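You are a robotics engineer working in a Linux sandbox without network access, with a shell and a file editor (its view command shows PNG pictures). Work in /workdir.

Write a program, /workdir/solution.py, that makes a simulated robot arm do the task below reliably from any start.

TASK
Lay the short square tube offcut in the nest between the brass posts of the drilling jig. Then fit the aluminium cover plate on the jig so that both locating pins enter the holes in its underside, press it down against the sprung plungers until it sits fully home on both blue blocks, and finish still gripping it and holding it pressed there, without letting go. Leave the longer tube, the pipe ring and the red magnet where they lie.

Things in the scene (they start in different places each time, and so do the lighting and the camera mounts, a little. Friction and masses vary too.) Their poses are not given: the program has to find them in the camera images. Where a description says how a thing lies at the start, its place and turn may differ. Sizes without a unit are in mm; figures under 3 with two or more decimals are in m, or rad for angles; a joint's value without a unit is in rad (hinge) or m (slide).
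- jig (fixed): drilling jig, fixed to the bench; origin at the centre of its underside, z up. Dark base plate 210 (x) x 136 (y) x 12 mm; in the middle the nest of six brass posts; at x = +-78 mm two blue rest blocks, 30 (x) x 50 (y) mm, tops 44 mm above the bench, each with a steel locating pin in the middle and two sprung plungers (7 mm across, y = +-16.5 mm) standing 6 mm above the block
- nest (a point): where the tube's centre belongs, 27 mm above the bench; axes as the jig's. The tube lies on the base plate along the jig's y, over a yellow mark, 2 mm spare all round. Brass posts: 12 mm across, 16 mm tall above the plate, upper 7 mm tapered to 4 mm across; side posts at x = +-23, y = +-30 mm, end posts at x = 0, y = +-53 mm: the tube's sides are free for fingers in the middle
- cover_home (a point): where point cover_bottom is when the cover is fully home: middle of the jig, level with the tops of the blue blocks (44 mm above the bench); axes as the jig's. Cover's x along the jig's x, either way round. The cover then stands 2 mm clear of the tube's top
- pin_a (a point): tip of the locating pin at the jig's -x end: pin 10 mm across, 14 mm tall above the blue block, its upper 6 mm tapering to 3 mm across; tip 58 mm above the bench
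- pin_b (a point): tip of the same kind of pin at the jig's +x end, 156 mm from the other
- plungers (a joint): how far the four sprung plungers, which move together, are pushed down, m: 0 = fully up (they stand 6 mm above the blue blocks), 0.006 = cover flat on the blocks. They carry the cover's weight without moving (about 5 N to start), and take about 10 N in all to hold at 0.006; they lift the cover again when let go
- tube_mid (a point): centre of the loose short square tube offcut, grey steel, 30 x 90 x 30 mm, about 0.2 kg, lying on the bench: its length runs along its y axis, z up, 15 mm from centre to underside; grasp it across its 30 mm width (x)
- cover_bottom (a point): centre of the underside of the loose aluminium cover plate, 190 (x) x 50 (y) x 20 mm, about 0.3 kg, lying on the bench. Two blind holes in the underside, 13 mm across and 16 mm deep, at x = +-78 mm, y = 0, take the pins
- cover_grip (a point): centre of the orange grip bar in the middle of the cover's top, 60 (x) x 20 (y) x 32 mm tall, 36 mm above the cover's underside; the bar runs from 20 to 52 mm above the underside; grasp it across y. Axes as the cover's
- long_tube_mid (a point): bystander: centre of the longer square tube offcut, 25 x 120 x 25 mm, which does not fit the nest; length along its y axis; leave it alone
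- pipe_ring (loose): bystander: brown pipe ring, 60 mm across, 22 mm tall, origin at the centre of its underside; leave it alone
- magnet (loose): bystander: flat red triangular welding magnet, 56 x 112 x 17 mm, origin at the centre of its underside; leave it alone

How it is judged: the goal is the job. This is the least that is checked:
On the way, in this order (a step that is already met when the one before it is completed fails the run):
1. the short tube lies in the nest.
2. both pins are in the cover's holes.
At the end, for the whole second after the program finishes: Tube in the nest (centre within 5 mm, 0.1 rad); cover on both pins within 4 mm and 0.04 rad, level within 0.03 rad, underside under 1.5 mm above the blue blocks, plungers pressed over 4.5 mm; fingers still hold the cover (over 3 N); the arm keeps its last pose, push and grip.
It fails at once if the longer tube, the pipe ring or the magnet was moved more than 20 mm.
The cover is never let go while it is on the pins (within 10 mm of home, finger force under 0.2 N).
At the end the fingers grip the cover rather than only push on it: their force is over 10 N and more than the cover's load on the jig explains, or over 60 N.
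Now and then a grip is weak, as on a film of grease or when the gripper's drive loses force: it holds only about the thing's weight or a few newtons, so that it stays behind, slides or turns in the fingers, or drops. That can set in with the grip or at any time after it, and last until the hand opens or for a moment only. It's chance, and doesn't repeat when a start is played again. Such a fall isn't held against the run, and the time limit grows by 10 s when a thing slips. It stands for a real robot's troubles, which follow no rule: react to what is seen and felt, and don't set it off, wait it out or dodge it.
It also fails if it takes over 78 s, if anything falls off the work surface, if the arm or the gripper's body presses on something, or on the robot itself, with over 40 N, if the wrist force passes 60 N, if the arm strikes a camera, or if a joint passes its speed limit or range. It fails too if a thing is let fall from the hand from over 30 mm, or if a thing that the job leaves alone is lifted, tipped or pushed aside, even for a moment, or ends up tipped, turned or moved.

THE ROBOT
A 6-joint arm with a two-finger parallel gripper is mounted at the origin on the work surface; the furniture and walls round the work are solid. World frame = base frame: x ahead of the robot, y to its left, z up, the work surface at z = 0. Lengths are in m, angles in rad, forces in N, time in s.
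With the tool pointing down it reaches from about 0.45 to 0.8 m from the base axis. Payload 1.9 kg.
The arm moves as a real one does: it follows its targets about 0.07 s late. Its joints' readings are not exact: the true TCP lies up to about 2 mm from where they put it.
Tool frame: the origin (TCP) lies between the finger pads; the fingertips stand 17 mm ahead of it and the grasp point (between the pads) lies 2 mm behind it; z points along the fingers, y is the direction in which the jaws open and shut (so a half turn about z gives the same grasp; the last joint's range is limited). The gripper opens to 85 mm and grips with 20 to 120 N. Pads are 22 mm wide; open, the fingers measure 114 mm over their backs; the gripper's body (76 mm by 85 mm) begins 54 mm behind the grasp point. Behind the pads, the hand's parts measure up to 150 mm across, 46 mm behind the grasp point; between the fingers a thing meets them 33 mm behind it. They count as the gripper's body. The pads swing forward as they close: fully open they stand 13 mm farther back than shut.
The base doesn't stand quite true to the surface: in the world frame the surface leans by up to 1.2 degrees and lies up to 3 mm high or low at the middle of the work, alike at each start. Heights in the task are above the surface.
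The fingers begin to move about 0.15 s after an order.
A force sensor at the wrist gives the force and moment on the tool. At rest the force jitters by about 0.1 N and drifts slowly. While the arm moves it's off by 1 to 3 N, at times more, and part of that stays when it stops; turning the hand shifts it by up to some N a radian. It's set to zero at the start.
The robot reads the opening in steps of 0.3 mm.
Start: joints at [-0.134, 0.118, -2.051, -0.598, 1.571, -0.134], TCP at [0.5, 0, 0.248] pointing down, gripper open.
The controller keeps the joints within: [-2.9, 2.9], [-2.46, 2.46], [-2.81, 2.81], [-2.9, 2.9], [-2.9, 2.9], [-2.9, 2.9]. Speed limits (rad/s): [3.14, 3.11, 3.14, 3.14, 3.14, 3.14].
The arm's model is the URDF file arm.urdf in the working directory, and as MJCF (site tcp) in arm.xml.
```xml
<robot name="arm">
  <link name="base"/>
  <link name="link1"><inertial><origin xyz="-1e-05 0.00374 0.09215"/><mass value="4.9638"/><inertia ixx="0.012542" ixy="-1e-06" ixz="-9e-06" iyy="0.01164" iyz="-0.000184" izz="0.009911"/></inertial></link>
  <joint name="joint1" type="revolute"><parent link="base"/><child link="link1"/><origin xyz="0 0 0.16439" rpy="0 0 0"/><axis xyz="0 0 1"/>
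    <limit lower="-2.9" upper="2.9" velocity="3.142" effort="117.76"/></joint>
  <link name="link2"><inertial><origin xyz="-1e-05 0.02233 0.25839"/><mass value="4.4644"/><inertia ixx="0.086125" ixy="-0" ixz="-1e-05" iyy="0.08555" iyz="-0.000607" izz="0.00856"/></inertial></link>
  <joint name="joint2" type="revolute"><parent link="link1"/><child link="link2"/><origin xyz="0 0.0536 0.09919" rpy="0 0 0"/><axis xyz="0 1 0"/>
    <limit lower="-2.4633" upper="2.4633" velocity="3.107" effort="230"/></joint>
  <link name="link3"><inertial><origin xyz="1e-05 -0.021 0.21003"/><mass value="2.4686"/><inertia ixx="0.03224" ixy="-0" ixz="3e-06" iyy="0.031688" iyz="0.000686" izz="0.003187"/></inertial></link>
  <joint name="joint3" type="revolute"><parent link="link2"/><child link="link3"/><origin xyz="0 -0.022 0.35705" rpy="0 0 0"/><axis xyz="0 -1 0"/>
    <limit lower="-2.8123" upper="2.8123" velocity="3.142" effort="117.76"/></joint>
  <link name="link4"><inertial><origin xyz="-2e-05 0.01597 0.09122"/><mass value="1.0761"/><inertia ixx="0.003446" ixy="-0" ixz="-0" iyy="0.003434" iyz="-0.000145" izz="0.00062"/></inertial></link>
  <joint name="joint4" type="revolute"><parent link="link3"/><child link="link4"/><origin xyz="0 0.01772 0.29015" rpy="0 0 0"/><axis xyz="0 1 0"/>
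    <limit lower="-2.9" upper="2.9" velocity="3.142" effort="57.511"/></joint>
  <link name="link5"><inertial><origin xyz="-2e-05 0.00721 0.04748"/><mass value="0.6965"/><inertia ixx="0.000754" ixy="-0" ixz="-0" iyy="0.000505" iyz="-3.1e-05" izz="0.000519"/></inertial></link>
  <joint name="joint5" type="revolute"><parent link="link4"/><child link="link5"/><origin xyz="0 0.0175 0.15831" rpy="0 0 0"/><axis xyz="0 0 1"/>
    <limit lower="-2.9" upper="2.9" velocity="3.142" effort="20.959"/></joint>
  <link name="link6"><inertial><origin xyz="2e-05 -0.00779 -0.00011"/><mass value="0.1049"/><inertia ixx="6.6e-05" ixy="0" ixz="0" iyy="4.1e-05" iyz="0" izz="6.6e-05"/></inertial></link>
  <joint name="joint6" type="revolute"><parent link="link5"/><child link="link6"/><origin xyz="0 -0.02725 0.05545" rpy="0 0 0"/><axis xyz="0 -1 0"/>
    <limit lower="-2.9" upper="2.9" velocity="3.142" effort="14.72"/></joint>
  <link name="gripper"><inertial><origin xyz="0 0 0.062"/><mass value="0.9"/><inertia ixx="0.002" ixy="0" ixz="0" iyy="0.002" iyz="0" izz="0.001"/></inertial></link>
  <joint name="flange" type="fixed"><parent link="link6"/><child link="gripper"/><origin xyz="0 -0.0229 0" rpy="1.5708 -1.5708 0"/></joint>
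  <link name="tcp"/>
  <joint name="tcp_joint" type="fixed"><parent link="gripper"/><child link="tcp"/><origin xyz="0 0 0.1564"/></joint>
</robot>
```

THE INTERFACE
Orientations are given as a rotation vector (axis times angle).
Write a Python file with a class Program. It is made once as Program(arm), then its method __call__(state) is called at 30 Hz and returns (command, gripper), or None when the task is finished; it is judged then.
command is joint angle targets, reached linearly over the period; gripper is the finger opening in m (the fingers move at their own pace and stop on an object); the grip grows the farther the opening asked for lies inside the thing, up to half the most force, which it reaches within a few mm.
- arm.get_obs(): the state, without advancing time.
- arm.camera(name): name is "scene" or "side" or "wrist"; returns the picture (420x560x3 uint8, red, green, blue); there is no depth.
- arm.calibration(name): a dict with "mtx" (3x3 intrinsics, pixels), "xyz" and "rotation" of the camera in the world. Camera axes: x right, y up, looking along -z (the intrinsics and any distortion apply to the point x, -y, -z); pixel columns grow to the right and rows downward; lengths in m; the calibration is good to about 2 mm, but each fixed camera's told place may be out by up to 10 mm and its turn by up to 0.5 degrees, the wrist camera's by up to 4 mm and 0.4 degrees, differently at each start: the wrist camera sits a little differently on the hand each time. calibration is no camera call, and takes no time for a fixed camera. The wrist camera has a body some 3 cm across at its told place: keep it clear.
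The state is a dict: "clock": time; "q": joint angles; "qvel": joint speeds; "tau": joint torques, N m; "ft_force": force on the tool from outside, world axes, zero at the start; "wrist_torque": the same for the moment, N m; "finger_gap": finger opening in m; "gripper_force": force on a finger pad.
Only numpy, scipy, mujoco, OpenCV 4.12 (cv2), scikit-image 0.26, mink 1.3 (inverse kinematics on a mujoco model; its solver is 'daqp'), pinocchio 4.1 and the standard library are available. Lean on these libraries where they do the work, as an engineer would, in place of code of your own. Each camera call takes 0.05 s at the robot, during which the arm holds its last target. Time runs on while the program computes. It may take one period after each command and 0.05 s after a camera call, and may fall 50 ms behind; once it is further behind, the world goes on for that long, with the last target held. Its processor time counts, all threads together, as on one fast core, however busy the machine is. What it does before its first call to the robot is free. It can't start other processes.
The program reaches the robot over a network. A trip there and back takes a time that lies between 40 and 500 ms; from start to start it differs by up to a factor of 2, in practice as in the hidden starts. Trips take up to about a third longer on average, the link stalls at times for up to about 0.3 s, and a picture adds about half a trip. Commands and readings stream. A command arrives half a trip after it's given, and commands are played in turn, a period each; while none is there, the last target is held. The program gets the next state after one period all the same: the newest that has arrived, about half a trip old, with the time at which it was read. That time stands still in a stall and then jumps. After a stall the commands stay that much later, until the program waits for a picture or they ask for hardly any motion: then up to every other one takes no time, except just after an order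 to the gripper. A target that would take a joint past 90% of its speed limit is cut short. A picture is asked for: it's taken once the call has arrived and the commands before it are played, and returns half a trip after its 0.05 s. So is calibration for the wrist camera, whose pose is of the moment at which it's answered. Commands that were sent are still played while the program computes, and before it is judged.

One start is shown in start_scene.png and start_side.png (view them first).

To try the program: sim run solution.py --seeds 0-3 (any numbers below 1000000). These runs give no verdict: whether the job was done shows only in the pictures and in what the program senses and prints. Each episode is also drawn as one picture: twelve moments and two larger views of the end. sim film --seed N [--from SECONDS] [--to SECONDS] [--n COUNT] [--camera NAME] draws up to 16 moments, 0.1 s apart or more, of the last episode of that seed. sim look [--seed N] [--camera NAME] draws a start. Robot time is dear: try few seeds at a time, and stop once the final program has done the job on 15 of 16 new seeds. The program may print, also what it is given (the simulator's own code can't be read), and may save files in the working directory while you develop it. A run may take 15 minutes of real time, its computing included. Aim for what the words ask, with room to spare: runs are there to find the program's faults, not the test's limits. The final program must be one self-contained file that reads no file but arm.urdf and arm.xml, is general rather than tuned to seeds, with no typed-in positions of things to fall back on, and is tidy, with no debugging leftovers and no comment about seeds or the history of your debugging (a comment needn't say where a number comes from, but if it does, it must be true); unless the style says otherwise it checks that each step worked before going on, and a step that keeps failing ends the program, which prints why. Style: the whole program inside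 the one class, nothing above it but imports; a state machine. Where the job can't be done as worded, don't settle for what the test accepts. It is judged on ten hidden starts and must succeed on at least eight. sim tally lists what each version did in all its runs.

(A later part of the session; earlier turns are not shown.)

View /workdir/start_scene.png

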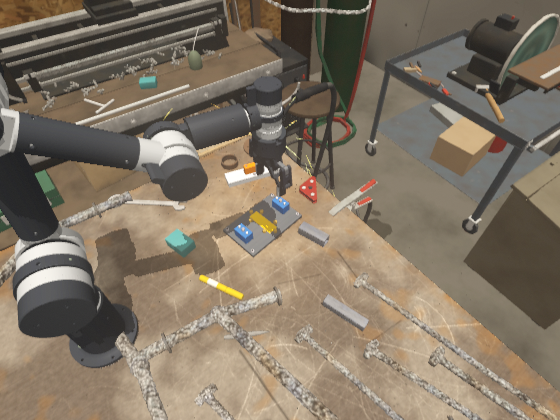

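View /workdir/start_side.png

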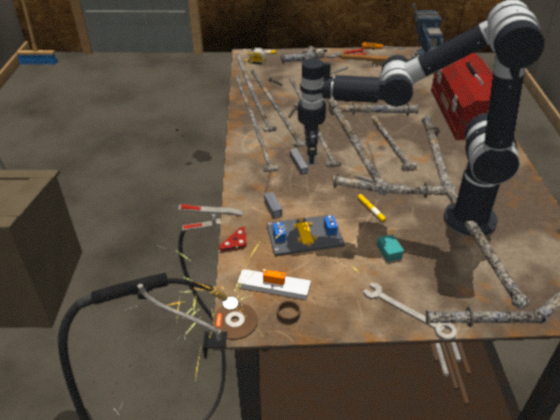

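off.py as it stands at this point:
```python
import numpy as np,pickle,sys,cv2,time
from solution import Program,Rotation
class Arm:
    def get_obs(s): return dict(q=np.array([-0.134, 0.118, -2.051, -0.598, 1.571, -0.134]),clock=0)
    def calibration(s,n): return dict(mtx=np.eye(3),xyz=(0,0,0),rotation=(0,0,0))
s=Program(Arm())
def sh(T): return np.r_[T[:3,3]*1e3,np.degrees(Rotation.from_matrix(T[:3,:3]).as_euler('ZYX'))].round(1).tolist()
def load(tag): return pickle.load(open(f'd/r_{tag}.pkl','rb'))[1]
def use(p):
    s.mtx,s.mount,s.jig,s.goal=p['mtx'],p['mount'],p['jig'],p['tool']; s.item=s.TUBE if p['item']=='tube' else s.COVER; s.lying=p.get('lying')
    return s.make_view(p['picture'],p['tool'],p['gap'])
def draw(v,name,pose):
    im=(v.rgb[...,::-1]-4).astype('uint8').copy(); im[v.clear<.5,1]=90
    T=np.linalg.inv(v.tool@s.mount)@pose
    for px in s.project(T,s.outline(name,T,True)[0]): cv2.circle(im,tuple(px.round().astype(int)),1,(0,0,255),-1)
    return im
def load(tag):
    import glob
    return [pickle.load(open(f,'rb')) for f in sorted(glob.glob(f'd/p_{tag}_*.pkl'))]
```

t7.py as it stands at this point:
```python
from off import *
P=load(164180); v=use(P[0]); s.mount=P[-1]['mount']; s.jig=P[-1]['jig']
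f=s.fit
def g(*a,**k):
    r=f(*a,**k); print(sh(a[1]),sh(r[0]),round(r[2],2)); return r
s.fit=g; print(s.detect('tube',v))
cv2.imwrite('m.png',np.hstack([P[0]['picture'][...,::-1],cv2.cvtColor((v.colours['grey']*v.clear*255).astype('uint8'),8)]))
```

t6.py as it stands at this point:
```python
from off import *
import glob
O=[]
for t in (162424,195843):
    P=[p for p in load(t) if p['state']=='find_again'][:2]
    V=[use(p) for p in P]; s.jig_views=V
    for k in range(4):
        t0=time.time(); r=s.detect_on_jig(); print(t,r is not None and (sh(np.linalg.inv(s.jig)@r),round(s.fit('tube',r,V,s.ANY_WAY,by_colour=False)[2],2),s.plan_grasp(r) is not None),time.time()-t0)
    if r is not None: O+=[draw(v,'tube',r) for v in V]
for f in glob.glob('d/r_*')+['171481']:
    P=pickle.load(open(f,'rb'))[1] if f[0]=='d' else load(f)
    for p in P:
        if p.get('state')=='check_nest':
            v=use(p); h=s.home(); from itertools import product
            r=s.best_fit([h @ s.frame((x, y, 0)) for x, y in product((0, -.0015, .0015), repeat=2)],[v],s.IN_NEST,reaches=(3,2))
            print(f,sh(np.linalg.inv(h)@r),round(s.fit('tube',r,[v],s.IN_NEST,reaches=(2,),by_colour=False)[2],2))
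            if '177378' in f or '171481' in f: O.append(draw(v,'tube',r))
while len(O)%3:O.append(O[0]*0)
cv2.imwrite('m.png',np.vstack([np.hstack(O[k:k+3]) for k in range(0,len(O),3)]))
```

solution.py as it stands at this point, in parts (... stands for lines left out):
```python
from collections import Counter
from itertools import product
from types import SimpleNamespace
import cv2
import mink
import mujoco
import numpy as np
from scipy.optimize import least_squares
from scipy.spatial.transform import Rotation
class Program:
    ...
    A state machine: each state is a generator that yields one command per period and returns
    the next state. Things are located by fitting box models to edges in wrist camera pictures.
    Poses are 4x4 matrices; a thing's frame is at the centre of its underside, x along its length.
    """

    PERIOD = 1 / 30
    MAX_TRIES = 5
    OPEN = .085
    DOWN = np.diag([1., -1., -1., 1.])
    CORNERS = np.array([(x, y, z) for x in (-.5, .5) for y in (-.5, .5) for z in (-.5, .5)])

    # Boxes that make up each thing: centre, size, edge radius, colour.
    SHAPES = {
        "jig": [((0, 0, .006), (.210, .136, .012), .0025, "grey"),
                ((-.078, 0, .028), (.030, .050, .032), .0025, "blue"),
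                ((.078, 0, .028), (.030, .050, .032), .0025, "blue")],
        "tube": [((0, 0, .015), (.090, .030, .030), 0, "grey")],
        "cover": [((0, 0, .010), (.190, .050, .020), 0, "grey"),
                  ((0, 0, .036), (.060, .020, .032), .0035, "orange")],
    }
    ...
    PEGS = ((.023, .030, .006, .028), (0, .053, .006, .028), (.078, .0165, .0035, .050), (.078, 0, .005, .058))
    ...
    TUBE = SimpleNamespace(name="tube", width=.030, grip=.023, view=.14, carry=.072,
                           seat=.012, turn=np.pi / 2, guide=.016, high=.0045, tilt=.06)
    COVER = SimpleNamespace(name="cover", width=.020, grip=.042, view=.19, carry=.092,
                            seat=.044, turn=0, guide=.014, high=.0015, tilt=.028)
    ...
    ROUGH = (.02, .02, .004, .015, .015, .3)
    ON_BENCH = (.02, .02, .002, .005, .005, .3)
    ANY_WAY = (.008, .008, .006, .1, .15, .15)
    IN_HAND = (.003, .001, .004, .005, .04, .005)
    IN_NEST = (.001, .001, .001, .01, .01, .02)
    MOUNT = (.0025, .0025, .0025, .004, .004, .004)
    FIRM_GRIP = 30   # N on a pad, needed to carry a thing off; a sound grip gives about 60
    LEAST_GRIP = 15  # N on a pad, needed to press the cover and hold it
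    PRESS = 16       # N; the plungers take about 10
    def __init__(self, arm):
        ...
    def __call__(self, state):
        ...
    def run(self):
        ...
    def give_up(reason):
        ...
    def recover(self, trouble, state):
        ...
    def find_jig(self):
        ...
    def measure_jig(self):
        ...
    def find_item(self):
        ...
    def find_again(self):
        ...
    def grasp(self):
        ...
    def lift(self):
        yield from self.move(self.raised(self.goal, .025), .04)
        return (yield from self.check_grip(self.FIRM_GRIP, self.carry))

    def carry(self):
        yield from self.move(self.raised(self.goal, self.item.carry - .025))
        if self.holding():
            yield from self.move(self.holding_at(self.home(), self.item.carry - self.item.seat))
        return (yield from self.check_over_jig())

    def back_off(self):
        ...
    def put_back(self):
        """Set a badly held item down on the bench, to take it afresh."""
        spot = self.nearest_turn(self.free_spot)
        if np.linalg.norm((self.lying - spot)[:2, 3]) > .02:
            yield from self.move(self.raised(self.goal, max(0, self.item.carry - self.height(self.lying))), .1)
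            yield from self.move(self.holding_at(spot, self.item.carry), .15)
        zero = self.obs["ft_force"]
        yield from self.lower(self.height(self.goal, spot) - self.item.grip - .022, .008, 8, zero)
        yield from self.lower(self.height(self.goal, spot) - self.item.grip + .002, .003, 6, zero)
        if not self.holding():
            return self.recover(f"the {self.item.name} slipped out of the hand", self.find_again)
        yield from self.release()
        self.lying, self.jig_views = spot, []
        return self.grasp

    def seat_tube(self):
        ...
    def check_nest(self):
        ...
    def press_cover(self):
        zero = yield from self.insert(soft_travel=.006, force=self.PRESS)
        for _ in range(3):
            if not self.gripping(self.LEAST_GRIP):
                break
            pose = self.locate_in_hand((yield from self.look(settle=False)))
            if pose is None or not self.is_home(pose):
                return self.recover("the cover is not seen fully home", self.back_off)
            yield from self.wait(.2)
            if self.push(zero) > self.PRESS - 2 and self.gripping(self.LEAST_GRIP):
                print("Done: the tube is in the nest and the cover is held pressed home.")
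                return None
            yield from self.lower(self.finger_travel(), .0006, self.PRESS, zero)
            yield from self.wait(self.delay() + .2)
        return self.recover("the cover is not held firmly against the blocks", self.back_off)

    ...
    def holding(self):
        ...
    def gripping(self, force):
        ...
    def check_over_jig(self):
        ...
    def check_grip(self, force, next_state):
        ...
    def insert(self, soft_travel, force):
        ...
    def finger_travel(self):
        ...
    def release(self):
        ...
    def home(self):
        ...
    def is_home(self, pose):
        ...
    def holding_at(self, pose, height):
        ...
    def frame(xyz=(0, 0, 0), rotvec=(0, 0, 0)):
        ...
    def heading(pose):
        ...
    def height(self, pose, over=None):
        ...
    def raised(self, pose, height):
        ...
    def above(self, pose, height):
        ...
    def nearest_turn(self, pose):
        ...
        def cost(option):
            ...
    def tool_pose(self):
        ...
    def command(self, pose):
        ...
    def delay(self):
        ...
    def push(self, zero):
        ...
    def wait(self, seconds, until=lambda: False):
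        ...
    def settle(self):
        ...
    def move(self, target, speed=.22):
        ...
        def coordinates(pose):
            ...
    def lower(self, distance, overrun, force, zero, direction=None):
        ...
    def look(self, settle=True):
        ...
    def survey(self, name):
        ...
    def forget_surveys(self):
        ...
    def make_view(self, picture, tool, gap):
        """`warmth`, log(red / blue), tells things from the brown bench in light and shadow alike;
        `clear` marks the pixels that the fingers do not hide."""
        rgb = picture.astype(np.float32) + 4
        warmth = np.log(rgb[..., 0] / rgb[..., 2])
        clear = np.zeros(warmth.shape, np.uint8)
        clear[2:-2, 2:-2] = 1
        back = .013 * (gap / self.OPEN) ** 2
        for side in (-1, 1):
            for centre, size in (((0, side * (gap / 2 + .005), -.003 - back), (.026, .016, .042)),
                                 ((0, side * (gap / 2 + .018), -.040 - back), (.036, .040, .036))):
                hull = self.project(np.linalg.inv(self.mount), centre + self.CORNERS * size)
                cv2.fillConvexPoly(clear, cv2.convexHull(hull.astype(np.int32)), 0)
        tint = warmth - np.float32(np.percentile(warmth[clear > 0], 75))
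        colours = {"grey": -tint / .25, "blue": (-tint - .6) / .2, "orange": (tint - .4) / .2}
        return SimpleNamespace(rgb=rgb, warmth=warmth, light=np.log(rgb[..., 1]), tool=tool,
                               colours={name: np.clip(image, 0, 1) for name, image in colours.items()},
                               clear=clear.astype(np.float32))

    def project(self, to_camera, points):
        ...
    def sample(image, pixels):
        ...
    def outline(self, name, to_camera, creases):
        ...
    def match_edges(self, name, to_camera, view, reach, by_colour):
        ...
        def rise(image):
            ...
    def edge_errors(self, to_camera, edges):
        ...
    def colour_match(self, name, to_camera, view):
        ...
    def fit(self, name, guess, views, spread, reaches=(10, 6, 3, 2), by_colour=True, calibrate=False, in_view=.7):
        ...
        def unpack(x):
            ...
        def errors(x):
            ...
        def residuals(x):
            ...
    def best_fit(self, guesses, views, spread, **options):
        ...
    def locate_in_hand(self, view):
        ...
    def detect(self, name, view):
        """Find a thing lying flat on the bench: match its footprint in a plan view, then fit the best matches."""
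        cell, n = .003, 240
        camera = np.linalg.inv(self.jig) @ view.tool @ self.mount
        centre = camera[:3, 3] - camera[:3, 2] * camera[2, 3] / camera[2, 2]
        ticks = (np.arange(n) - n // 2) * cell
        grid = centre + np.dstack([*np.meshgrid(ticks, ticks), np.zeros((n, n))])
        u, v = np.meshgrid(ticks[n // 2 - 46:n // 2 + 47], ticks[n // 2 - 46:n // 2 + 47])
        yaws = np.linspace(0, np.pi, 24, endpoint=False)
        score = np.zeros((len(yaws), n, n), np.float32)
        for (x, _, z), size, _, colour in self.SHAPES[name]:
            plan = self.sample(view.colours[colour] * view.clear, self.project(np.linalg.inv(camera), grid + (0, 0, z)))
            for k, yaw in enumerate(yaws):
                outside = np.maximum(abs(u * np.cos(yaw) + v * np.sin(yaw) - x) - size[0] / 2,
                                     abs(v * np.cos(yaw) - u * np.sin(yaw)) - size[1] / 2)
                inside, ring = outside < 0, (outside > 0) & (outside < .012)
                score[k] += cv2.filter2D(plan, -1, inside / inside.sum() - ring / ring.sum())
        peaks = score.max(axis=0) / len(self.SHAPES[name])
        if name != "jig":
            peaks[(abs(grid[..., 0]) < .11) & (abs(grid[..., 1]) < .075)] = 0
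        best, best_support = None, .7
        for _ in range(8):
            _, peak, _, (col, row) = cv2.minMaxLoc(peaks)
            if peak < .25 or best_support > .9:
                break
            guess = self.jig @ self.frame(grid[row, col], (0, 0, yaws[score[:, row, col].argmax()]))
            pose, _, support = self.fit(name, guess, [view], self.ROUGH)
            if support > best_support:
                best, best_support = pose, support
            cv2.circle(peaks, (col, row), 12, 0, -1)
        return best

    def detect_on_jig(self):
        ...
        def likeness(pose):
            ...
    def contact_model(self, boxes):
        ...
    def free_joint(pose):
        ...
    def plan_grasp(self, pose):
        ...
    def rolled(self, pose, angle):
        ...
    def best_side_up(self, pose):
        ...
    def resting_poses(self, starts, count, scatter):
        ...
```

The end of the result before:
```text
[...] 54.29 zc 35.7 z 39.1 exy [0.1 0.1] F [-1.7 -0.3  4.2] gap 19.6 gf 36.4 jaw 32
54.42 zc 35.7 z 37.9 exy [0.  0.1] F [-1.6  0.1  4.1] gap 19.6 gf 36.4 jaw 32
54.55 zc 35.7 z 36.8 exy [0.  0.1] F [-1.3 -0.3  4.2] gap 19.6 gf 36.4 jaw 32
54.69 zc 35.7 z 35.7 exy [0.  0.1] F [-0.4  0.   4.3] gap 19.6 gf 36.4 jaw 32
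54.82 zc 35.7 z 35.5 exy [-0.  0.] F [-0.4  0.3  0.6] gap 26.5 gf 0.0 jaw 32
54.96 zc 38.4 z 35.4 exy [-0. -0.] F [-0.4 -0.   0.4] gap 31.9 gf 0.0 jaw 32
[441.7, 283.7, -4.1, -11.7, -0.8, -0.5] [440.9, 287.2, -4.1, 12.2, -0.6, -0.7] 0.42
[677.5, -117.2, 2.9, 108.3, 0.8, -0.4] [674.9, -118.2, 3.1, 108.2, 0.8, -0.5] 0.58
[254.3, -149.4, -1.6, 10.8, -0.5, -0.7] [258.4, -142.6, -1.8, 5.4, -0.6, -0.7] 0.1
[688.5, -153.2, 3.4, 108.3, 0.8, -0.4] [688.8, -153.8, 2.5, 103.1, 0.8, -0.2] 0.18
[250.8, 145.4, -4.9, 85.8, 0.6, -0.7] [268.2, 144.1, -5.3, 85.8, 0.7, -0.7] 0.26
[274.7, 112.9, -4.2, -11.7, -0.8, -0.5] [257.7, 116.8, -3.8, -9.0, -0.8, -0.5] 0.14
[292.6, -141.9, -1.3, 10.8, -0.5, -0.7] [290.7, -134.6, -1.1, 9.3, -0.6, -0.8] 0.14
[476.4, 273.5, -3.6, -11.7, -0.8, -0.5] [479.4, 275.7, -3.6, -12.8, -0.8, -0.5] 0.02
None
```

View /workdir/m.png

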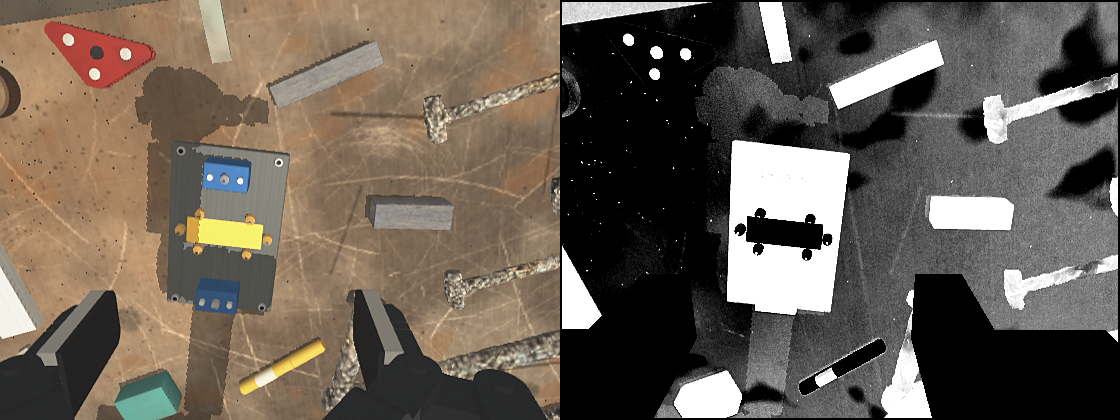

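```bash
cd /workdir; python - <<'E'
s=open('solution.py').read()
def rep(a,b,n=1):
    global s
    assert s.count(a)==n,(a,s.count(a))
    s=s.replace(a,b)
rep('"grey": -tint / .25,','"grey": (-tint - .1) / .12,')
rep('''            plan = self.sample(view.colours[colour] * view.clear, self.project(np.linalg.inv(camera), grid + (0, 0, z)))
''','''            evidence = (view.colours[colour] - .5) * view.clear   # nil wherever the bench is not seen
            plan = self.sample(evidence, self.project(np.linalg.inv(camera), grid + (0, 0, z)))
''')
rep("for _ in range(8):\n            _, peak","for _ in range(14):\n            _, peak")
rep("self.item.grip - .022, .008, 8, zero)","self.item.grip - .03, .008, 8, zero)")
open('solution.py','w').write(s)
E
cat > t7.py <<'E'
from off import *
import glob,re
tags=sorted({re.findall(r'\d{6}',f)[0] for f in glob.glob('d/p_*')})
runs=[(t,load(t)) for t in tags]+[(t,pickle.load(open(f'd/r_{t}.pkl','rb'))[1]) for t in ('177378','195290','171394','186194')]
f=s.fit;L=[]
def g(*a,**k):
    r=f(*a,**k); L.append(round(float(r[2]),2)); return r
s.fit=g
for t,P in runs:
    for p in [p for p in P if p['state'] in('find_jig','find_item') and p['t']<32][:3]:
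        v=use(p); o=[]
        for n in ('jig','tube','cover'):
            if n=='tube': s.mount=P[4]['mount']; s.jig=P[4]['jig']
            if n=='jig' and p['t']>3 or n=='tube' and p['item']=='cover': continue
            L.clear(); r=s.detect(n,v); o+=[n,r is not None and sh(r)[:2],L[:6],len(L),'|']
        print(t,round(p['t']),*o)
L,P=pickle.load(open('d/r_163807.pkl','rb')); i=np.linalg.norm(L[:,7:10],axis=1); print(L[i>19][:,[0,3,6,7,8,9]].round(3))
E
python t7.py; python t6.py | tail -9
```

```text
162424 2 jig [506.2, -4.2] [0.95] 1 | tube [499.8, -152.0] [0.48, 0.35, 1.0] 3 | cover [510.8, 235.7] [1.0] 1 |
162424 10 tube [501.8, -149.3] [1.0] 1 | cover [511.3, 238.6] [1.0] 1 |
163807 2 jig [514.1, 69.8] [0.95] 1 | tube [499.0, -162.9] [1.0] 1 | cover False [] 0 |
164180 2 jig [507.8, 6.2] [0.95] 1 | tube [517.0, -223.8] [0.58, 0.18, 1.0] 3 | cover False [] 0 |
164180 11 tube False [0.51, 0.32, 0.51, 0.43, 0.43, 0.46] 14 | cover [487.2, 309.2] [1.0] 1 |
164180 14 tube [516.0, -223.9] [0.49, 0.29, 1.0] 3 | cover False [0.13, 0.1] 2 |
164665 2 jig [505.1, 64.8] [0.95] 1 | tube [659.3, -122.4] [1.0] 1 | cover [615.3, 202.4] [0.91] 1 |
171481 2 jig [529.0, 34.9] [0.95] 1 | tube [635.9, -102.9] [1.0] 1 | cover False [] 0 |
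195843 2 jig [483.9, 22.5] [0.95] 1 | tube [666.8, -120.9] [1.0] 1 | cover False [0.1, 0.18] 2 |
177378 2 jig [488.8, 12.0] [0.96] 1 | tube [688.8, -167.7] [1.0] 1 | cover False [] 0 |
177378 26 cover [513.8, 356.2] [1.0] 1 |
195290 2 jig [550.0, 42.9] [0.94] 1 | tube [525.4, -296.4] [0.53, 0.51, 0.5, 0.22, 0.16, 1.0] 6 | cover False [0.26] 1 |
195290 11 tube False [0.4, 0.47, 0.48, 0.46, 0.48, 0.43] 14 | cover [415.3, 209.2] [1.0] 1 |
195290 14 tube [527.8, -295.5] [1.0] 1 | cover False [0.11] 1 |
171394 2 jig [465.5, 15.3] [0.95] 1 | tube [677.4, -136.5] [1.0] 1 | cover False [0.2] 1 |
171394 29 cover [495.5, 344.5] [1.0] 1 |
186194 2 jig [504.9, 91.0] [0.96] 1 | tube [678.4, -120.9] [1.0] 1 | cover False [0.21] 1 |
186194 25 cover [447.6, 323.4] [0.98] 1 |
[[18.333  0.049  0.051 -1.008  5.338 25.974]]
d/r_195843.pkl [0.6, 1.2, -0.8, 0.2, 0.1, 0.1] 0.89
d/r_195290.pkl [0.4, 1.2, -0.7, -0.2, -0.0, 0.3] 0.9
d/r_163807.pkl [1.1, -1.1, -1.4, -0.2, 0.1, 0.1] 0.86
d/r_164665.pkl [0.4, 1.2, -1.0, 0.1, -0.1, 0.2] 0.95
d/r_171394.pkl [0.3, 0.9, -0.9, -0.0, -0.0, -0.1] 0.89
d/r_162424.pkl [0.6, -1.2, -1.1, 0.5, 0.0, -0.1] 0.79
d/r_177378.pkl [0.3, 1.1, -1.1, 0.6, -0.1, 0.1] 0.86
d/r_164180.pkl [0.4, 1.2, -1.0, -0.3, -0.1, 0.3] 0.9
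171481 [1.1, 1.0, -1.1, 0.4, -0.0, 0.1] 0.92
```

```bash
cd /workdir; python - <<'E'
s=open('solution.py').read()
def rep(a,b,n=1):
    global s
    assert s.count(a)==n,(a,s.count(a))
    s=s.replace(a,b)
rep("self.raised(self.goal, .025), .04)","self.raised(self.goal, self.TRIAL_LIFT), .045)")
rep("self.item.carry - .025)","self.item.carry - self.TRIAL_LIFT)")
rep("    OPEN = .085\n","    OPEN = .085\n    TRIAL_LIFT = .033   # enough for the fingertips to clear a thing that stays behind\n")
rep('''                print("Done: the tube is in the nest and the cover is held pressed home.")
''','''                offset = (np.linalg.inv(self.home()) @ pose)[:3, 3] * 1000
                print(f"Done: cover seen {np.round(offset, 1)} mm from home, pressed with {self.push(zero):.0f} N, "
                      f"gripped with {self.obs['gripper_force']:.0f} N.")
''')
open('solution.py','w').write(s)
E
sed -i 's/,.0196/,.01992/' inj2.py; cat solution.py dev_tail.py inj2.py > dev.py; sim run dev.py --seeds 12; cat solution.py
```

```text
seed 12: ran (72.85 s, 0.66 s of it while the program computed)
  peaks (forces smoothed over 0.04 s; joint_speed as a share of its limit): {'wrist_N': 18.2, 'joint_speed': 0.72}
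  printed:
      tag 192836
      8.7 measure_jig jig 0.94 [466.5, 112.5, -1.9, -10.8, -0.8, -0.5] mount [-0.5, 1.1, 4.7, -0.6, 0.4, 0.2]
      11.3 grasp tube 1.00 [553.1, -231.2, 1.6, -88.1, -0.6, 0.4]
      16.9 lift sup 0.95 n 1 hand [-0.4, -0.0, -23.4, 0.1, -0.1, 0.0]
      19.6 carry sup 0.97 n 1 hand [-0.6, 0.1, -24.2, 0.1, -0.2, 0.0]
      27.9 check_nest tube 0.90 home [0.1, 0.9, -1.0, -0.0, 0.0, 0.0]
      32.6 grasp cover 1.00 [472.9, 314.8, -3.7, -13.0, -0.7, -0.1]
      38.5 lift sup 0.86 n 3 hand [-0.4, -0.2, -42.7, 0.2, -0.5, 0.0]
      40.8 carry sup 0.85 n 1 hand [-0.4, -0.2, -42.6, 0.2, -0.4, 0.0]
      WEAK
    46.5 s: the cover is not held firmly against the blocks; going to back_off
      48.3 back_off sup 0.86 n 3 hand [0.5, -0.1, -41.9, 0.5, -1.9, 0.1]
    48.3 s: the grip on the cover is weak; going to put_back
      57.4 grasp cover 1.00 [473.7, 314.8, -3.9, -12.5, -0.7, -0.1]
      63.0 lift sup 0.86 n 4 hand [-0.1, -0.3, -42.5, 0.3, -0.5, -0.0]
      65.4 carry sup 0.85 n 1 hand [-0.1, -0.2, -42.3, 0.2, -0.4, 0.0]
      71.2 press_cover sup 0.86 n 1 hand [-0.3, -0.2, -42.4, 0.3, -0.3, 0.0] home [0.6, -0.0, -0.2, 0.3, -0.4, 0.1]
    Done: cover seen [ 0.6 -0.  -0.2] mm from home, pressed with 21 N, gripped with 63 N.
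      end 192836 F [-5.2 -0.2 17.5] grip 63.0 delay 0.29
seed 12 drawn, picture: /workdir/pics/film_19_12.png
1 run
from collections import Counter
from itertools import product
from types import SimpleNamespace

import cv2
import mink
import mujoco
import numpy as np
from scipy.optimize import least_squares
from scipy.spatial.transform import Rotation


class Program:
    """Lays the short tube in the jig's nest, then fits the cover and holds it pressed home.

    A state machine: each state is a generator that yields one command per period and returns
    the next state. Things are located by fitting box models to edges in wrist camera pictures.
    Poses are 4x4 matrices; a thing's frame is at the centre of its underside, x along its length.
    """

    PERIOD = 1 / 30
    MAX_TRIES = 5
    OPEN = .085
    TRIAL_LIFT = .033   # enough for the fingertips to clear a thing that stays behind
    DOWN = np.diag([1., -1., -1., 1.])
    CORNERS = np.array([(x, y, z) for x in (-.5, .5) for y in (-.5, .5) for z in (-.5, .5)])

    # Boxes that make up each thing: centre, size, edge radius, colour.
    SHAPES = {
        "jig": [((0, 0, .006), (.210, .136, .012), .0025, "grey"),
                ((-.078, 0, .028), (.030, .050, .032), .0025, "blue"),
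                ((.078, 0, .028), (.030, .050, .032), .0025, "blue")],
        "tube": [((0, 0, .015), (.090, .030, .030), 0, "grey")],
        "cover": [((0, 0, .010), (.190, .050, .020), 0, "grey"),
                  ((0, 0, .036), (.060, .020, .032), .0035, "orange")],
    }
    # The jig's posts, plungers and pins, mirrored in x and y: x, y, radius, top.
    PEGS = ((.023, .030, .006, .028), (0, .053, .006, .028), (.078, .0165, .0035, .050), (.078, 0, .005, .058))
    # width: between the pads; grip: TCP above the underside; view: TCP height for a close look;
    # carry: underside above the bench in transit; seat, turn: its place on the jig;
    # guide: height above the seat at which posts or pins begin; high, tilt: errors allowed when seated.
    TUBE = SimpleNamespace(name="tube", width=.030, grip=.023, view=.14, carry=.072,
                           seat=.012, turn=np.pi / 2, guide=.016, high=.0045, tilt=.06)
    COVER = SimpleNamespace(name="cover", width=.020, grip=.042, view=.19, carry=.092,
                            seat=.044, turn=0, guide=.014, high=.0015, tilt=.028)

    # How far a fitted pose is expected to lie from its guess: x, y, z, roll, pitch, yaw.
    ROUGH = (.02, .02, .004, .015, .015, .3)
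    ON_BENCH = (.02, .02, .002, .005, .005, .3)
    ANY_WAY = (.008, .008, .006, .1, .15, .15)
    IN_HAND = (.003, .001, .004, .005, .04, .005)
    IN_NEST = (.001, .001, .001, .01, .01, .02)
    MOUNT = (.0025, .0025, .0025, .004, .004, .004)

    FIRM_GRIP = 30   # N on a pad, needed to carry a thing off; a sound grip gives about 60
    LEAST_GRIP = 15  # N on a pad, needed to press the cover and hold it
    PRESS = 16       # N; the plungers take about 10

    def __init__(self, arm):
        cv2.setNumThreads(1)
        self.arm = arm
        model = mujoco.MjModel.from_xml_path("arm.xml")
        self.commanded = mink.Configuration(model)
        self.measured = mink.Configuration(model)
        self.task = mink.FrameTask("tcp", "site", position_cost=1., orientation_cost=1.)
        self.limits = [mink.ConfigurationLimit(model)]

        self.obs = arm.get_obs()
        self.commanded.update(self.obs["q"])
        self.goal = self.tool_pose()
        self.jaw = self.OPEN
        self.stale = 0            # periods for which no new reading has come
        self.delays = []          # how long each picture took: a measure of the link's delay

        told = arm.calibration("wrist")
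        self.mtx = np.array(told["mtx"])
        self.mount = np.linalg.inv(self.goal) @ self.frame(told["xyz"], told["rotation"]) @ self.DOWN
        self.bearings = [-.1, .4, -.45, .15]   # directions from the base in which to survey
        self.surveys = {}

        self.jig = np.eye(4)      # its xy plane also serves as the bench's surface
        self.item = self.TUBE
        self.lying = None         # where the item is, or was when last held
        self.free_spot = None     # where it was picked from the bench
        self.in_hand = None       # its pose in the tool frame while it is held
        self.jig_views = []       # pictures of it, if it has fallen on the jig
        self.trouble = "none"
        self.random = np.random.default_rng(0)
        self.machine = self.run()

    def __call__(self, state):
        self.stale = self.stale + 1 if state["clock"] <= self.obs["clock"] else 0
        self.obs = state
        if self.in_hand is not None and self.holding() and state["gripper_force"] > .3:
            self.lying = self.tool_pose() @ self.in_hand
        return next(self.machine, None)

    def run(self):
        tries = Counter()
        state = self.find_jig
        while state is not None:
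            step = f"{state.__name__} ({self.item.name})"
            tries[step] += 1
            if tries[step] > self.MAX_TRIES:
                return self.give_up(f"{step} was tried {self.MAX_TRIES} times; last trouble: {self.trouble}")
            state = yield from state()

    @staticmethod
    def give_up(reason):
        print(f"Giving up: {reason}.")

    def recover(self, trouble, state):
        self.trouble = trouble
        print(f"{self.obs['clock']:.1f} s: {trouble}; going to {state.__name__}")
        return state

    # ---------------------------------------------------------------- states

    def find_jig(self):
        pose = yield from self.survey("jig")
        if pose is None:
            return self.give_up("the jig is nowhere to be seen")
        self.jig = self.nearest_turn(pose)
        return self.measure_jig

    def measure_jig(self):
        """Look from three sides, which fixes both the jig's pose and the camera's place on the hand."""
        views = []
        for turn, tilt, height in ((np.pi / 2, .3, .15), (0, 0, .19), (-np.pi / 2, .3, .15)):
            above = self.jig @ self.frame((0, 0, height), (0, 0, turn)) @ self.DOWN
            yield from self.move(above @ self.frame((-.25 * tilt, 0, 0), (0, tilt, 0)))
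            views.append((yield from self.look()))
        jig, mount, support = self.fit("jig", self.jig, views, (.02, .02, .01, .03, .03, .1),
                                       reaches=(16, 10, 6, 3, 2, 2), calibrate=True)
        if support < .7:
            self.forget_surveys()
            return self.recover("the jig's outline does not match", self.find_jig)
        self.jig, self.mount = jig, mount
        return self.find_item

    def find_item(self):
        self.jig_views = []
        self.lying = yield from self.survey(self.item.name)
        if self.lying is None:
            return self.give_up(f"the {self.item.name} is nowhere to be seen, or does not lie the right way up")
        return self.grasp

    def find_again(self):
        """Open the empty hand and look for the item where it was last held."""
        self.in_hand, self.jig_views = None, []
        self.forget_surveys()
        above = self.above(self.nearest_turn(self.lying), .2 - self.height(self.lying))
        yield from self.move(self.raised(self.goal, max(0, .12 - self.height(self.goal))))
        self.jaw = self.OPEN
        yield from self.move(above)
        view = yield from self.look()
        pose = self.detect(self.item.name, view)
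        if pose is None and np.linalg.norm((self.lying - self.jig)[:2, 3]) < .22:
            yield from self.move(above @ self.frame((-.02, .07, .03), (.25, .15, 0)))
            self.jig_views = [view, (yield from self.look())]
            pose = self.detect_on_jig()
        if pose is None:
            return self.find_item
        self.lying = pose
        if self.item is self.TUBE and self.is_home(pose):
            return self.check_nest
        return self.grasp

    def grasp(self):
        item = self.item
        self.lying = self.nearest_turn(self.lying)
        yield from self.move(self.above(self.lying, item.view))
        view = yield from self.look()
        if self.jig_views:
            pose, _, support = self.fit(item.name, self.lying, self.jig_views + [view], self.ANY_WAY, by_colour=False)
        else:
            pose, _, support = self.fit(item.name, self.lying, [view], self.ON_BENCH)
        if support < (.5 if self.jig_views else .7):
            return self.recover(f"the {item.name} does not match from close by", self.find_again)
        self.lying = pose
        if not self.jig_views:
            self.free_spot = pose

        plan = self.plan_grasp(pose)
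        if plan is None:
            return self.give_up(f"the {item.name} lies where the fingers cannot get round it")
        tool, in_hand, self.jaw = plan
        yield from self.move(tool @ self.frame((0, 0, -.03)))
        yield from self.settle()
        yield from self.lower(.03, .002 if self.jig_views else .004, 6, self.obs["ft_force"], tool[:3, 2])
        if np.linalg.norm((self.goal - tool)[:3, 3]) > .003:
            return self.recover(f"the fingers met something beside the {item.name}", self.find_again)
        yield from self.settle()
        self.jaw = 0.
        yield from self.wait(1. + self.delay(), until=lambda: self.gripping(self.FIRM_GRIP))
        yield from self.wait(.1)
        if not self.gripping(self.FIRM_GRIP):
            yield from self.release()
            return self.recover(f"no firm grip on the {item.name}", self.grasp)
        self.in_hand = in_hand
        return self.lift

    def lift(self):
        yield from self.move(self.raised(self.goal, self.TRIAL_LIFT), .045)
        return (yield from self.check_grip(self.FIRM_GRIP, self.carry))

    def carry(self):
        yield from self.move(self.raised(self.goal, self.item.carry - self.TRIAL_LIFT))
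        if self.holding():
            yield from self.move(self.holding_at(self.home(), self.item.carry - self.item.seat))
        return (yield from self.check_over_jig())

    def back_off(self):
        """Lift the item clear of the posts or pins for another try."""
        yield from self.move(self.holding_at(self.home(), self.item.carry - self.item.seat), .04)
        return (yield from self.check_over_jig())

    def put_back(self):
        """Set a badly held item down on the bench, to take it afresh."""
        spot = self.nearest_turn(self.free_spot)
        if np.linalg.norm((self.lying - spot)[:2, 3]) > .02:
            yield from self.move(self.raised(self.goal, max(0, self.item.carry - self.height(self.lying))), .1)
            yield from self.move(self.holding_at(spot, self.item.carry), .15)
        zero = self.obs["ft_force"]
        yield from self.lower(self.height(self.goal, spot) - self.item.grip - .03, .008, 8, zero)
        yield from self.lower(self.height(self.goal, spot) - self.item.grip + .002, .003, 6, zero)
        if not self.holding():
            return self.recover(f"the {self.item.name} slipped out of the hand", self.find_again)
        yield from self.release()
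        self.lying, self.jig_views = spot, []
        return self.grasp

    def seat_tube(self):
        yield from self.insert(soft_travel=0, force=5)
        if self.holding() and not self.is_home(self.lying):
            return self.recover("the tube stopped short of the nest's floor", self.back_off)
        yield from self.release()
        return self.check_nest

    def check_nest(self):
        home = self.home()
        yield from self.move(self.above(home, self.TUBE.view))
        self.jaw = self.OPEN
        view = yield from self.look()
        guesses = [home @ self.frame((x, y, 0)) for x, y in product((0, -.0015, .0015), repeat=2)]
        pose = self.best_fit(guesses, [view], self.IN_NEST, reaches=(3, 2))
        if pose is None or not self.is_home(pose):
            return self.recover("the tube is not seen in the nest", self.find_again)
        self.item = self.COVER
        return self.find_item

    def press_cover(self):
        zero = yield from self.insert(soft_travel=.006, force=self.PRESS)
        for _ in range(3):
            if not self.gripping(self.LEAST_GRIP):
                break
            pose = self.locate_in_hand((yield from self.look(settle=False)))
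            if pose is None or not self.is_home(pose):
                return self.recover("the cover is not seen fully home", self.back_off)
            yield from self.wait(.2)
            if self.push(zero) > self.PRESS - 2 and self.gripping(self.LEAST_GRIP):
                offset = (np.linalg.inv(self.home()) @ pose)[:3, 3] * 1000
                print(f"Done: cover seen {np.round(offset, 1)} mm from home, pressed with {self.push(zero):.0f} N, "
                      f"gripped with {self.obs['gripper_force']:.0f} N.")
                return None
            yield from self.lower(self.finger_travel(), .0006, self.PRESS, zero)
            yield from self.wait(self.delay() + .2)
        return self.recover("the cover is not held firmly against the blocks", self.back_off)

    # ---------------------------------------------------------------- handling

    def holding(self):
        return self.obs["finger_gap"] > self.item.width - .006

    def gripping(self, force):
        return self.holding() and self.obs["gripper_force"] > force

    def check_over_jig(self):
        if self.item is self.TUBE:   # even if the grip is weak, the nest is the nearest place to let go
            return (yield from self.check_grip(0, self.seat_tube))
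        return (yield from self.check_grip(self.LEAST_GRIP, self.press_cover))
< truncated lines 306-496 >
...int - .6) / .2, "orange": (tint - .4) / .2}
        return SimpleNamespace(rgb=rgb, warmth=warmth, light=np.log(rgb[..., 1]), tool=tool,
                               colours={name: np.clip(image, 0, 1) for name, image in colours.items()},
                               clear=clear.astype(np.float32))

    def project(self, to_camera, points):
        p = (points @ to_camera[:3, :3].T + to_camera[:3, 3]) @ self.mtx.T
        return p[..., :2] / p[..., 2:]

    @staticmethod
    def sample(image, pixels):
        return cv2.remap(image, pixels.astype(np.float32), None, cv2.INTER_LINEAR)

    # ---------------------------------------------------------------- model fitting

    def outline(self, name, to_camera, creases):
        """Points on the boxes' silhouettes (and on their sharp inner edges, if `creases`), with the outward
        normal in the picture and the sign of the step in warmth along it."""
        eye = np.linalg.inv(to_camera)[:3, 3]
        rows = []
        for centre, size, radius, colour in self.SHAPES[name]:
            ray, half = eye - centre, np.array(size) / 2 - radius
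            for along, i, j in ((0, 1, 2), (1, 2, 0), (2, 0, 1)):
                for si, sj in ((1, 1), (1, -1), (-1, 1), (-1, -1)):
                    di, dj = si * ray[i] - half[i], sj * ray[j] - half[j]   # positive: that face is seen
                    if not (di * dj < 0 or creases and radius == 0 and min(di, dj) > 0):
                        continue
                    outward = np.zeros(3)
                    outward[[i, j]] = np.array([si * dj, -sj * di]) * np.sign(dj) / np.hypot(di, dj)
                    normal = to_camera[:2, :3] @ outward
                    count = max(2, int(size[along] / .004))
                    row = np.zeros((count, 6))
                    row[:, along] = (np.arange(count) * 2 / (count - 1) - 1) * (half[along] - .002)
                    row[:, i], row[:, j] = si * half[i], sj * half[j]
                    row[:, :3] += centre + radius * outward
                    row[:, 3:] = *normal / np.hypot(*normal), -1 if colour == "orange" else 1
                    rows.append(row)
        rows = np.vstack(rows)
        return rows[:, :3], rows[:, 3:5], rows[:, 5]

    def match_edges(self, name, to_camera, view, reach, by_colour):
        """For each outline point, find the picture's edge within `reach` pixels along its normal.

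        On the bench, edges are steps in warmth; over the grey jig, steps in brightness must serve too.
        """
        points, normals, sign = self.outline(name, to_camera, creases=not by_colour)
        pixels = self.project(to_camera, points)
        offsets = np.arange(-reach - 1, reach + 1.1, .5)
        rays = pixels[:, None] + offsets[:, None] * normals[:, None]
        visible = self.sample(view.clear, rays).min(axis=1) > .9

        def rise(image):
            profile = self.sample(image, rays)
            return .6 * (profile[:, 4:] + profile[:, 3:-1] - profile[:, 1:-3] - profile[:, :-4])

        steps = rise(view.warmth) * sign[:, None]
        if not by_colour:
            steps = abs(steps) + .6 * abs(rise(view.light))
        best = np.argmax(steps * (1 - .4 * (offsets[2:-2] / reach) ** 2), axis=1)
        found = visible & (steps[np.arange(len(best)), best] > .08)
        pixels = pixels + offsets[best + 2, None] * normals
        if by_colour:   # sub-pixel place, from the share of the warmer colour in the pixels across the edge
            across = sign[:, None, None] * np.linspace(-2, 2, 9)[:, None] * normals[:, None]
            rgb = self.sample(view.rgb, pixels[:, None] + across)
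            mix = rgb[..., 0] * rgb[:, :1, 2] - rgb[..., 2] * rgb[:, :1, 0]
            share = np.clip(mix / np.maximum(mix[:, -1:], 1), 0, 1)
            pixels += (sign * (2.25 - share.sum(axis=1) / 2))[:, None] * normals
        return SimpleNamespace(points=points[found], normals=normals[found], pixels=pixels[found], visible=visible)

    def edge_errors(self, to_camera, edges):
        return ((self.project(to_camera, edges.points) - edges.pixels) * edges.normals).sum(axis=1)

    def colour_match(self, name, to_camera, view):
        """The share of the topmost box's upper face that shows in its own colour."""
        centre, size, _, colour = self.SHAPES[name][-1]
        face = np.dstack([*np.mgrid[-.4:.4:9j, -.3:.3:3j], np.full((9, 3), .5)])
        pixels = self.project(to_camera, centre + face * size)
        clear = self.sample(view.clear, pixels)
        return np.sum(clear * (self.sample(view.colours[colour], pixels) > .1)) / max(clear.sum(), 1)

    def fit(self, name, guess, views, spread, reaches=(10, 6, 3, 2), by_colour=True, calibrate=False, in_view=.7):
        """Refine a pose, and the camera's mount if `calibrate`, by robust least squares on the edges.

        Returns the pose, the mount and the support: the share of the visible outline that lies on an edge,
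        marked down if less than `in_view` of the outline is visible.
        """
        scale = np.array(spread + self.MOUNT if calibrate else spread)

        def unpack(x):
            d = x * scale
            pose = guess @ self.frame(d[:3], d[3:6])
            mount = self.mount @ self.frame(d[6:9], d[9:]) if calibrate else self.mount
            return pose, mount, [np.linalg.inv(view.tool @ mount) @ pose for view in views]

        def errors(x):
            return np.concatenate([self.edge_errors(*pair) for pair in zip(unpack(x)[2], edges)])

        def residuals(x):
            e = errors(x) / (reach / 4)
            return np.r_[.5 * np.sign(e) * np.sqrt(np.log1p(e * e)), x]

        x = np.zeros(len(scale))
        for reach in reaches:
            edges = [self.match_edges(name, to_camera, view, reach, by_colour)
                     for to_camera, view in zip(unpack(x)[2], views)]
            x = least_squares(residuals, x, method="lm", ftol=1e-3, max_nfev=12 * len(x)).x
        pose, mount, to_cameras = unpack(x)
        visible = np.concatenate([e.visible for e in edges])
        support = np.sum(abs(errors(x)) < 1) / max(visible.sum(), in_view * len(visible))
        if not by_colour:
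            support *= np.mean([self.colour_match(name, *pair) for pair in zip(to_cameras, views)])
        return pose, mount, support

    def best_fit(self, guesses, views, spread, **options):
        """The best supported of the item's fits from several guesses; None if all are poor."""
        best, best_support = None, .5
        for guess in guesses:
            pose, _, support = self.fit(self.item.name, guess, views, spread, by_colour=False, **options)
            if support > best_support:
                best, best_support = pose, support
            if best_support > .83:
                break
        return best

    def locate_in_hand(self, view):
        """The held item's pose, trying slid and tilted ones too if it is not as last measured."""
        grasped = self.DOWN @ self.frame((0, 0, -self.item.grip))
        shifted = [grasped @ self.frame((0, 0, self.item.grip)) @ self.frame(rotvec=(0, pitch, 0))
                   @ self.frame((0, 0, -self.item.grip - slide))
                   for pitch in (0, -.1, .1, -.25, .25) for slide in (-.003, .003, .008, .014)]
        return self.best_fit([view.tool @ guess for guess in [self.in_hand] + shifted], [view], self.IN_HAND, in_view=.3)

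    def detect(self, name, view):
        """Find a thing lying flat on the bench: match its footprint in a plan view, then fit the best matches."""
        cell, n = .003, 240
        camera = np.linalg.inv(self.jig) @ view.tool @ self.mount
        centre = camera[:3, 3] - camera[:3, 2] * camera[2, 3] / camera[2, 2]
        ticks = (np.arange(n) - n // 2) * cell
        grid = centre + np.dstack([*np.meshgrid(ticks, ticks), np.zeros((n, n))])
        u, v = np.meshgrid(ticks[n // 2 - 46:n // 2 + 47], ticks[n // 2 - 46:n // 2 + 47])
        yaws = np.linspace(0, np.pi, 24, endpoint=False)
        score = np.zeros((len(yaws), n, n), np.float32)
        for (x, _, z), size, _, colour in self.SHAPES[name]:
            evidence = (view.colours[colour] - .5) * view.clear   # nil wherever the bench is not seen
            plan = self.sample(evidence, self.project(np.linalg.inv(camera), grid + (0, 0, z)))
            for k, yaw in enumerate(yaws):
                outside = np.maximum(abs(u * np.cos(yaw) + v * np.sin(yaw) - x) - size[0] / 2,
                                     abs(v * np.cos(yaw) - u * np.sin(yaw)) - size[1] / 2)
                inside, ring = outside < 0, (outside > 0) & (outside < .012)
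                score[k] += cv2.filter2D(plan, -1, inside / inside.sum() - ring / ring.sum())
        peaks = score.max(axis=0) / len(self.SHAPES[name])
        if name != "jig":
            peaks[(abs(grid[..., 0]) < .11) & (abs(grid[..., 1]) < .075)] = 0
        best, best_support = None, .7
        for _ in range(14):
            _, peak, _, (col, row) = cv2.minMaxLoc(peaks)
            if peak < .25 or best_support > .9:
                break
            guess = self.jig @ self.frame(grid[row, col], (0, 0, yaws[score[:, row, col].argmax()]))
            pose, _, support = self.fit(name, guess, [view], self.ROUGH)
            if support > best_support:
                best, best_support = pose, support
            cv2.circle(peaks, (col, row), 12, 0, -1)
        return best

    def detect_on_jig(self):
        """Find an item that has fallen on the jig: fit those of its possible resting poses that look best."""
        name, views = self.item.name, self.jig_views
        cameras = [np.linalg.inv(view.tool @ self.mount) for view in views]

        def likeness(pose):
            total = 0
            for camera, view in zip(cameras, views):
                edges = self.match_edges(name, camera @ pose, view, 8, by_colour=False)
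                errors = self.edge_errors(camera @ pose, edges)
                near = np.exp(-(errors / 4) ** 2).sum() / len(edges.visible)
                total += near * self.colour_match(name, camera @ pose, view)
            return total

        over_jig = self.raised(self.lying, .05 - self.height(self.lying))
        poses = [self.home(), self.raised(self.home(), .006)] + self.resting_poses([over_jig], 600, .04)
        poses = sorted(poses, key=likeness, reverse=True)[:12]
        poses = sorted(poses + self.resting_poses(poses, 30, .008), key=likeness, reverse=True)[:20]
        return self.best_fit(poses, views, self.ANY_WAY)

    # ---------------------------------------------------------------- contact model of the jig

    def contact_model(self, boxes):
        """A MuJoCo model of the bench and jig, in the jig's frame, with one free body made of the given boxes."""
        kind = mujoco.mjtGeom
        spec = mujoco.MjSpec()
        spec.option.timestep = .004
        spec.worldbody.add_geom(type=kind.mjGEOM_PLANE, size=(1, 1, 1))
        fixed = [box[:2] for box in self.SHAPES["jig"]]
        if self.item is self.COVER:
            fixed.append(((0, 0, .027), (.030, .090, .030)))   # the tube in its nest
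        body = spec.worldbody.add_body()
        body.add_freejoint()
        for parent, parts in ((spec.worldbody, fixed), (body, boxes)):
            for centre, size in parts:
                parent.add_geom(type=kind.mjGEOM_BOX, pos=centre, size=np.array(size) / 2)
        for x, y, radius, top in self.PEGS:
            for place in set(product((-x, x), (-y, y))):
                spec.worldbody.add_geom(type=kind.mjGEOM_CAPSULE, pos=(*place, top - .008 - radius),
                                        size=(radius, .008, 0))
        model = spec.compile()
        return model, mujoco.MjData(model)

    @staticmethod
    def free_joint(pose):
        return np.r_[pose[:3, 3], Rotation.from_matrix(pose[:3, :3]).as_quat(scalar_first=True)]

    def plan_grasp(self, pose):
        """The most central grasp that keeps the hand clear of the jig: tool pose, item in the hand, opening."""
        item = self.item
        if item is self.TUBE:   # a tube that lies on its edge is taken across its corners
            pose = self.best_side_up(pose)
            roll = np.arctan2(pose[2, 1], pose[2, 2])
            skew = roll - np.clip(roll, -.25, .25)
            pose = self.rolled(pose, -skew)
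            width, reach = item.width * (np.cos(skew) + abs(np.sin(skew))), .03
        else:
            width, reach = item.width, .01
        if pose[2, 2] < np.cos(.55):
            return None
        options = sorted(product(np.linspace(-reach, reach, 9), (0, .004, .007, .012)),
                         key=lambda option: abs(option[0]) + 2 * option[1])
        hands = []
        for gap in (width + .018, width + .009):
            hand = [((0, side * (gap / 2 + .007), -.002), (.025, .017, .042)) for side in (-1, 1)]
            hand += [((0, 0, -.050), (.040, gap + .068, .034)), ((0, 0, -.096), (.078, .087, .080))]
            hands.append((gap, *self.contact_model(hand)))
        for (along, higher), (gap, model, data) in product(options, hands):
            grasp = self.frame((along, 0, item.grip + higher)) @ self.DOWN
            for back in (0, .01, .02, .03):
                data.qpos[:] = self.free_joint(np.linalg.inv(self.jig) @ pose @ grasp @ self.frame((0, 0, -back)))
                mujoco.mj_forward(model, data)
                if data.ncon:
                    break
            else:
                return pose @ grasp, np.linalg.inv(grasp), gap
        return None

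    def rolled(self, pose, angle):
        """The tube's pose after a turn about its own axis."""
        return pose @ self.frame((0, 0, .015), (angle, 0, 0)) @ self.frame((0, 0, -.015))

    def best_side_up(self, pose):
        """The tube's four sides are alike: call the one that faces most nearly up its top."""
        return max((self.rolled(pose, k * np.pi / 2) for k in range(4)), key=lambda option: option[2, 2])

    def resting_poses(self, starts, count, scatter):
        """Poses in which the item comes to rest when dropped on the jig, `count` times near each start."""
        model, data = self.contact_model([box[:2] for box in self.SHAPES[self.item.name]])
        poses = []
        for start, _ in product(starts, range(count)):
            start = np.linalg.inv(self.jig) @ start
            dx, dy, turn = self.random.normal(0, scatter, 3) * (1, 1, 13)
            mujoco.mj_resetData(model, data)
            data.qpos[:] = self.free_joint(self.frame(start[:3, 3] + (dx, dy, .01), (0, 0, turn))
                                           @ self.frame(rotvec=Rotation.from_matrix(start[:3, :3]).as_rotvec()))
            mujoco.mj_step(model, data, nstep=110)
            pose = self.frame(data.xpos[1])
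            pose[:3, :3] = data.xmat[1].reshape(3, 3)
            if self.item is self.TUBE:
                pose = self.best_side_up(pose)
            if pose[2, 2] > .65:
                poses.append(self.jig @ pose)
        return poses
```

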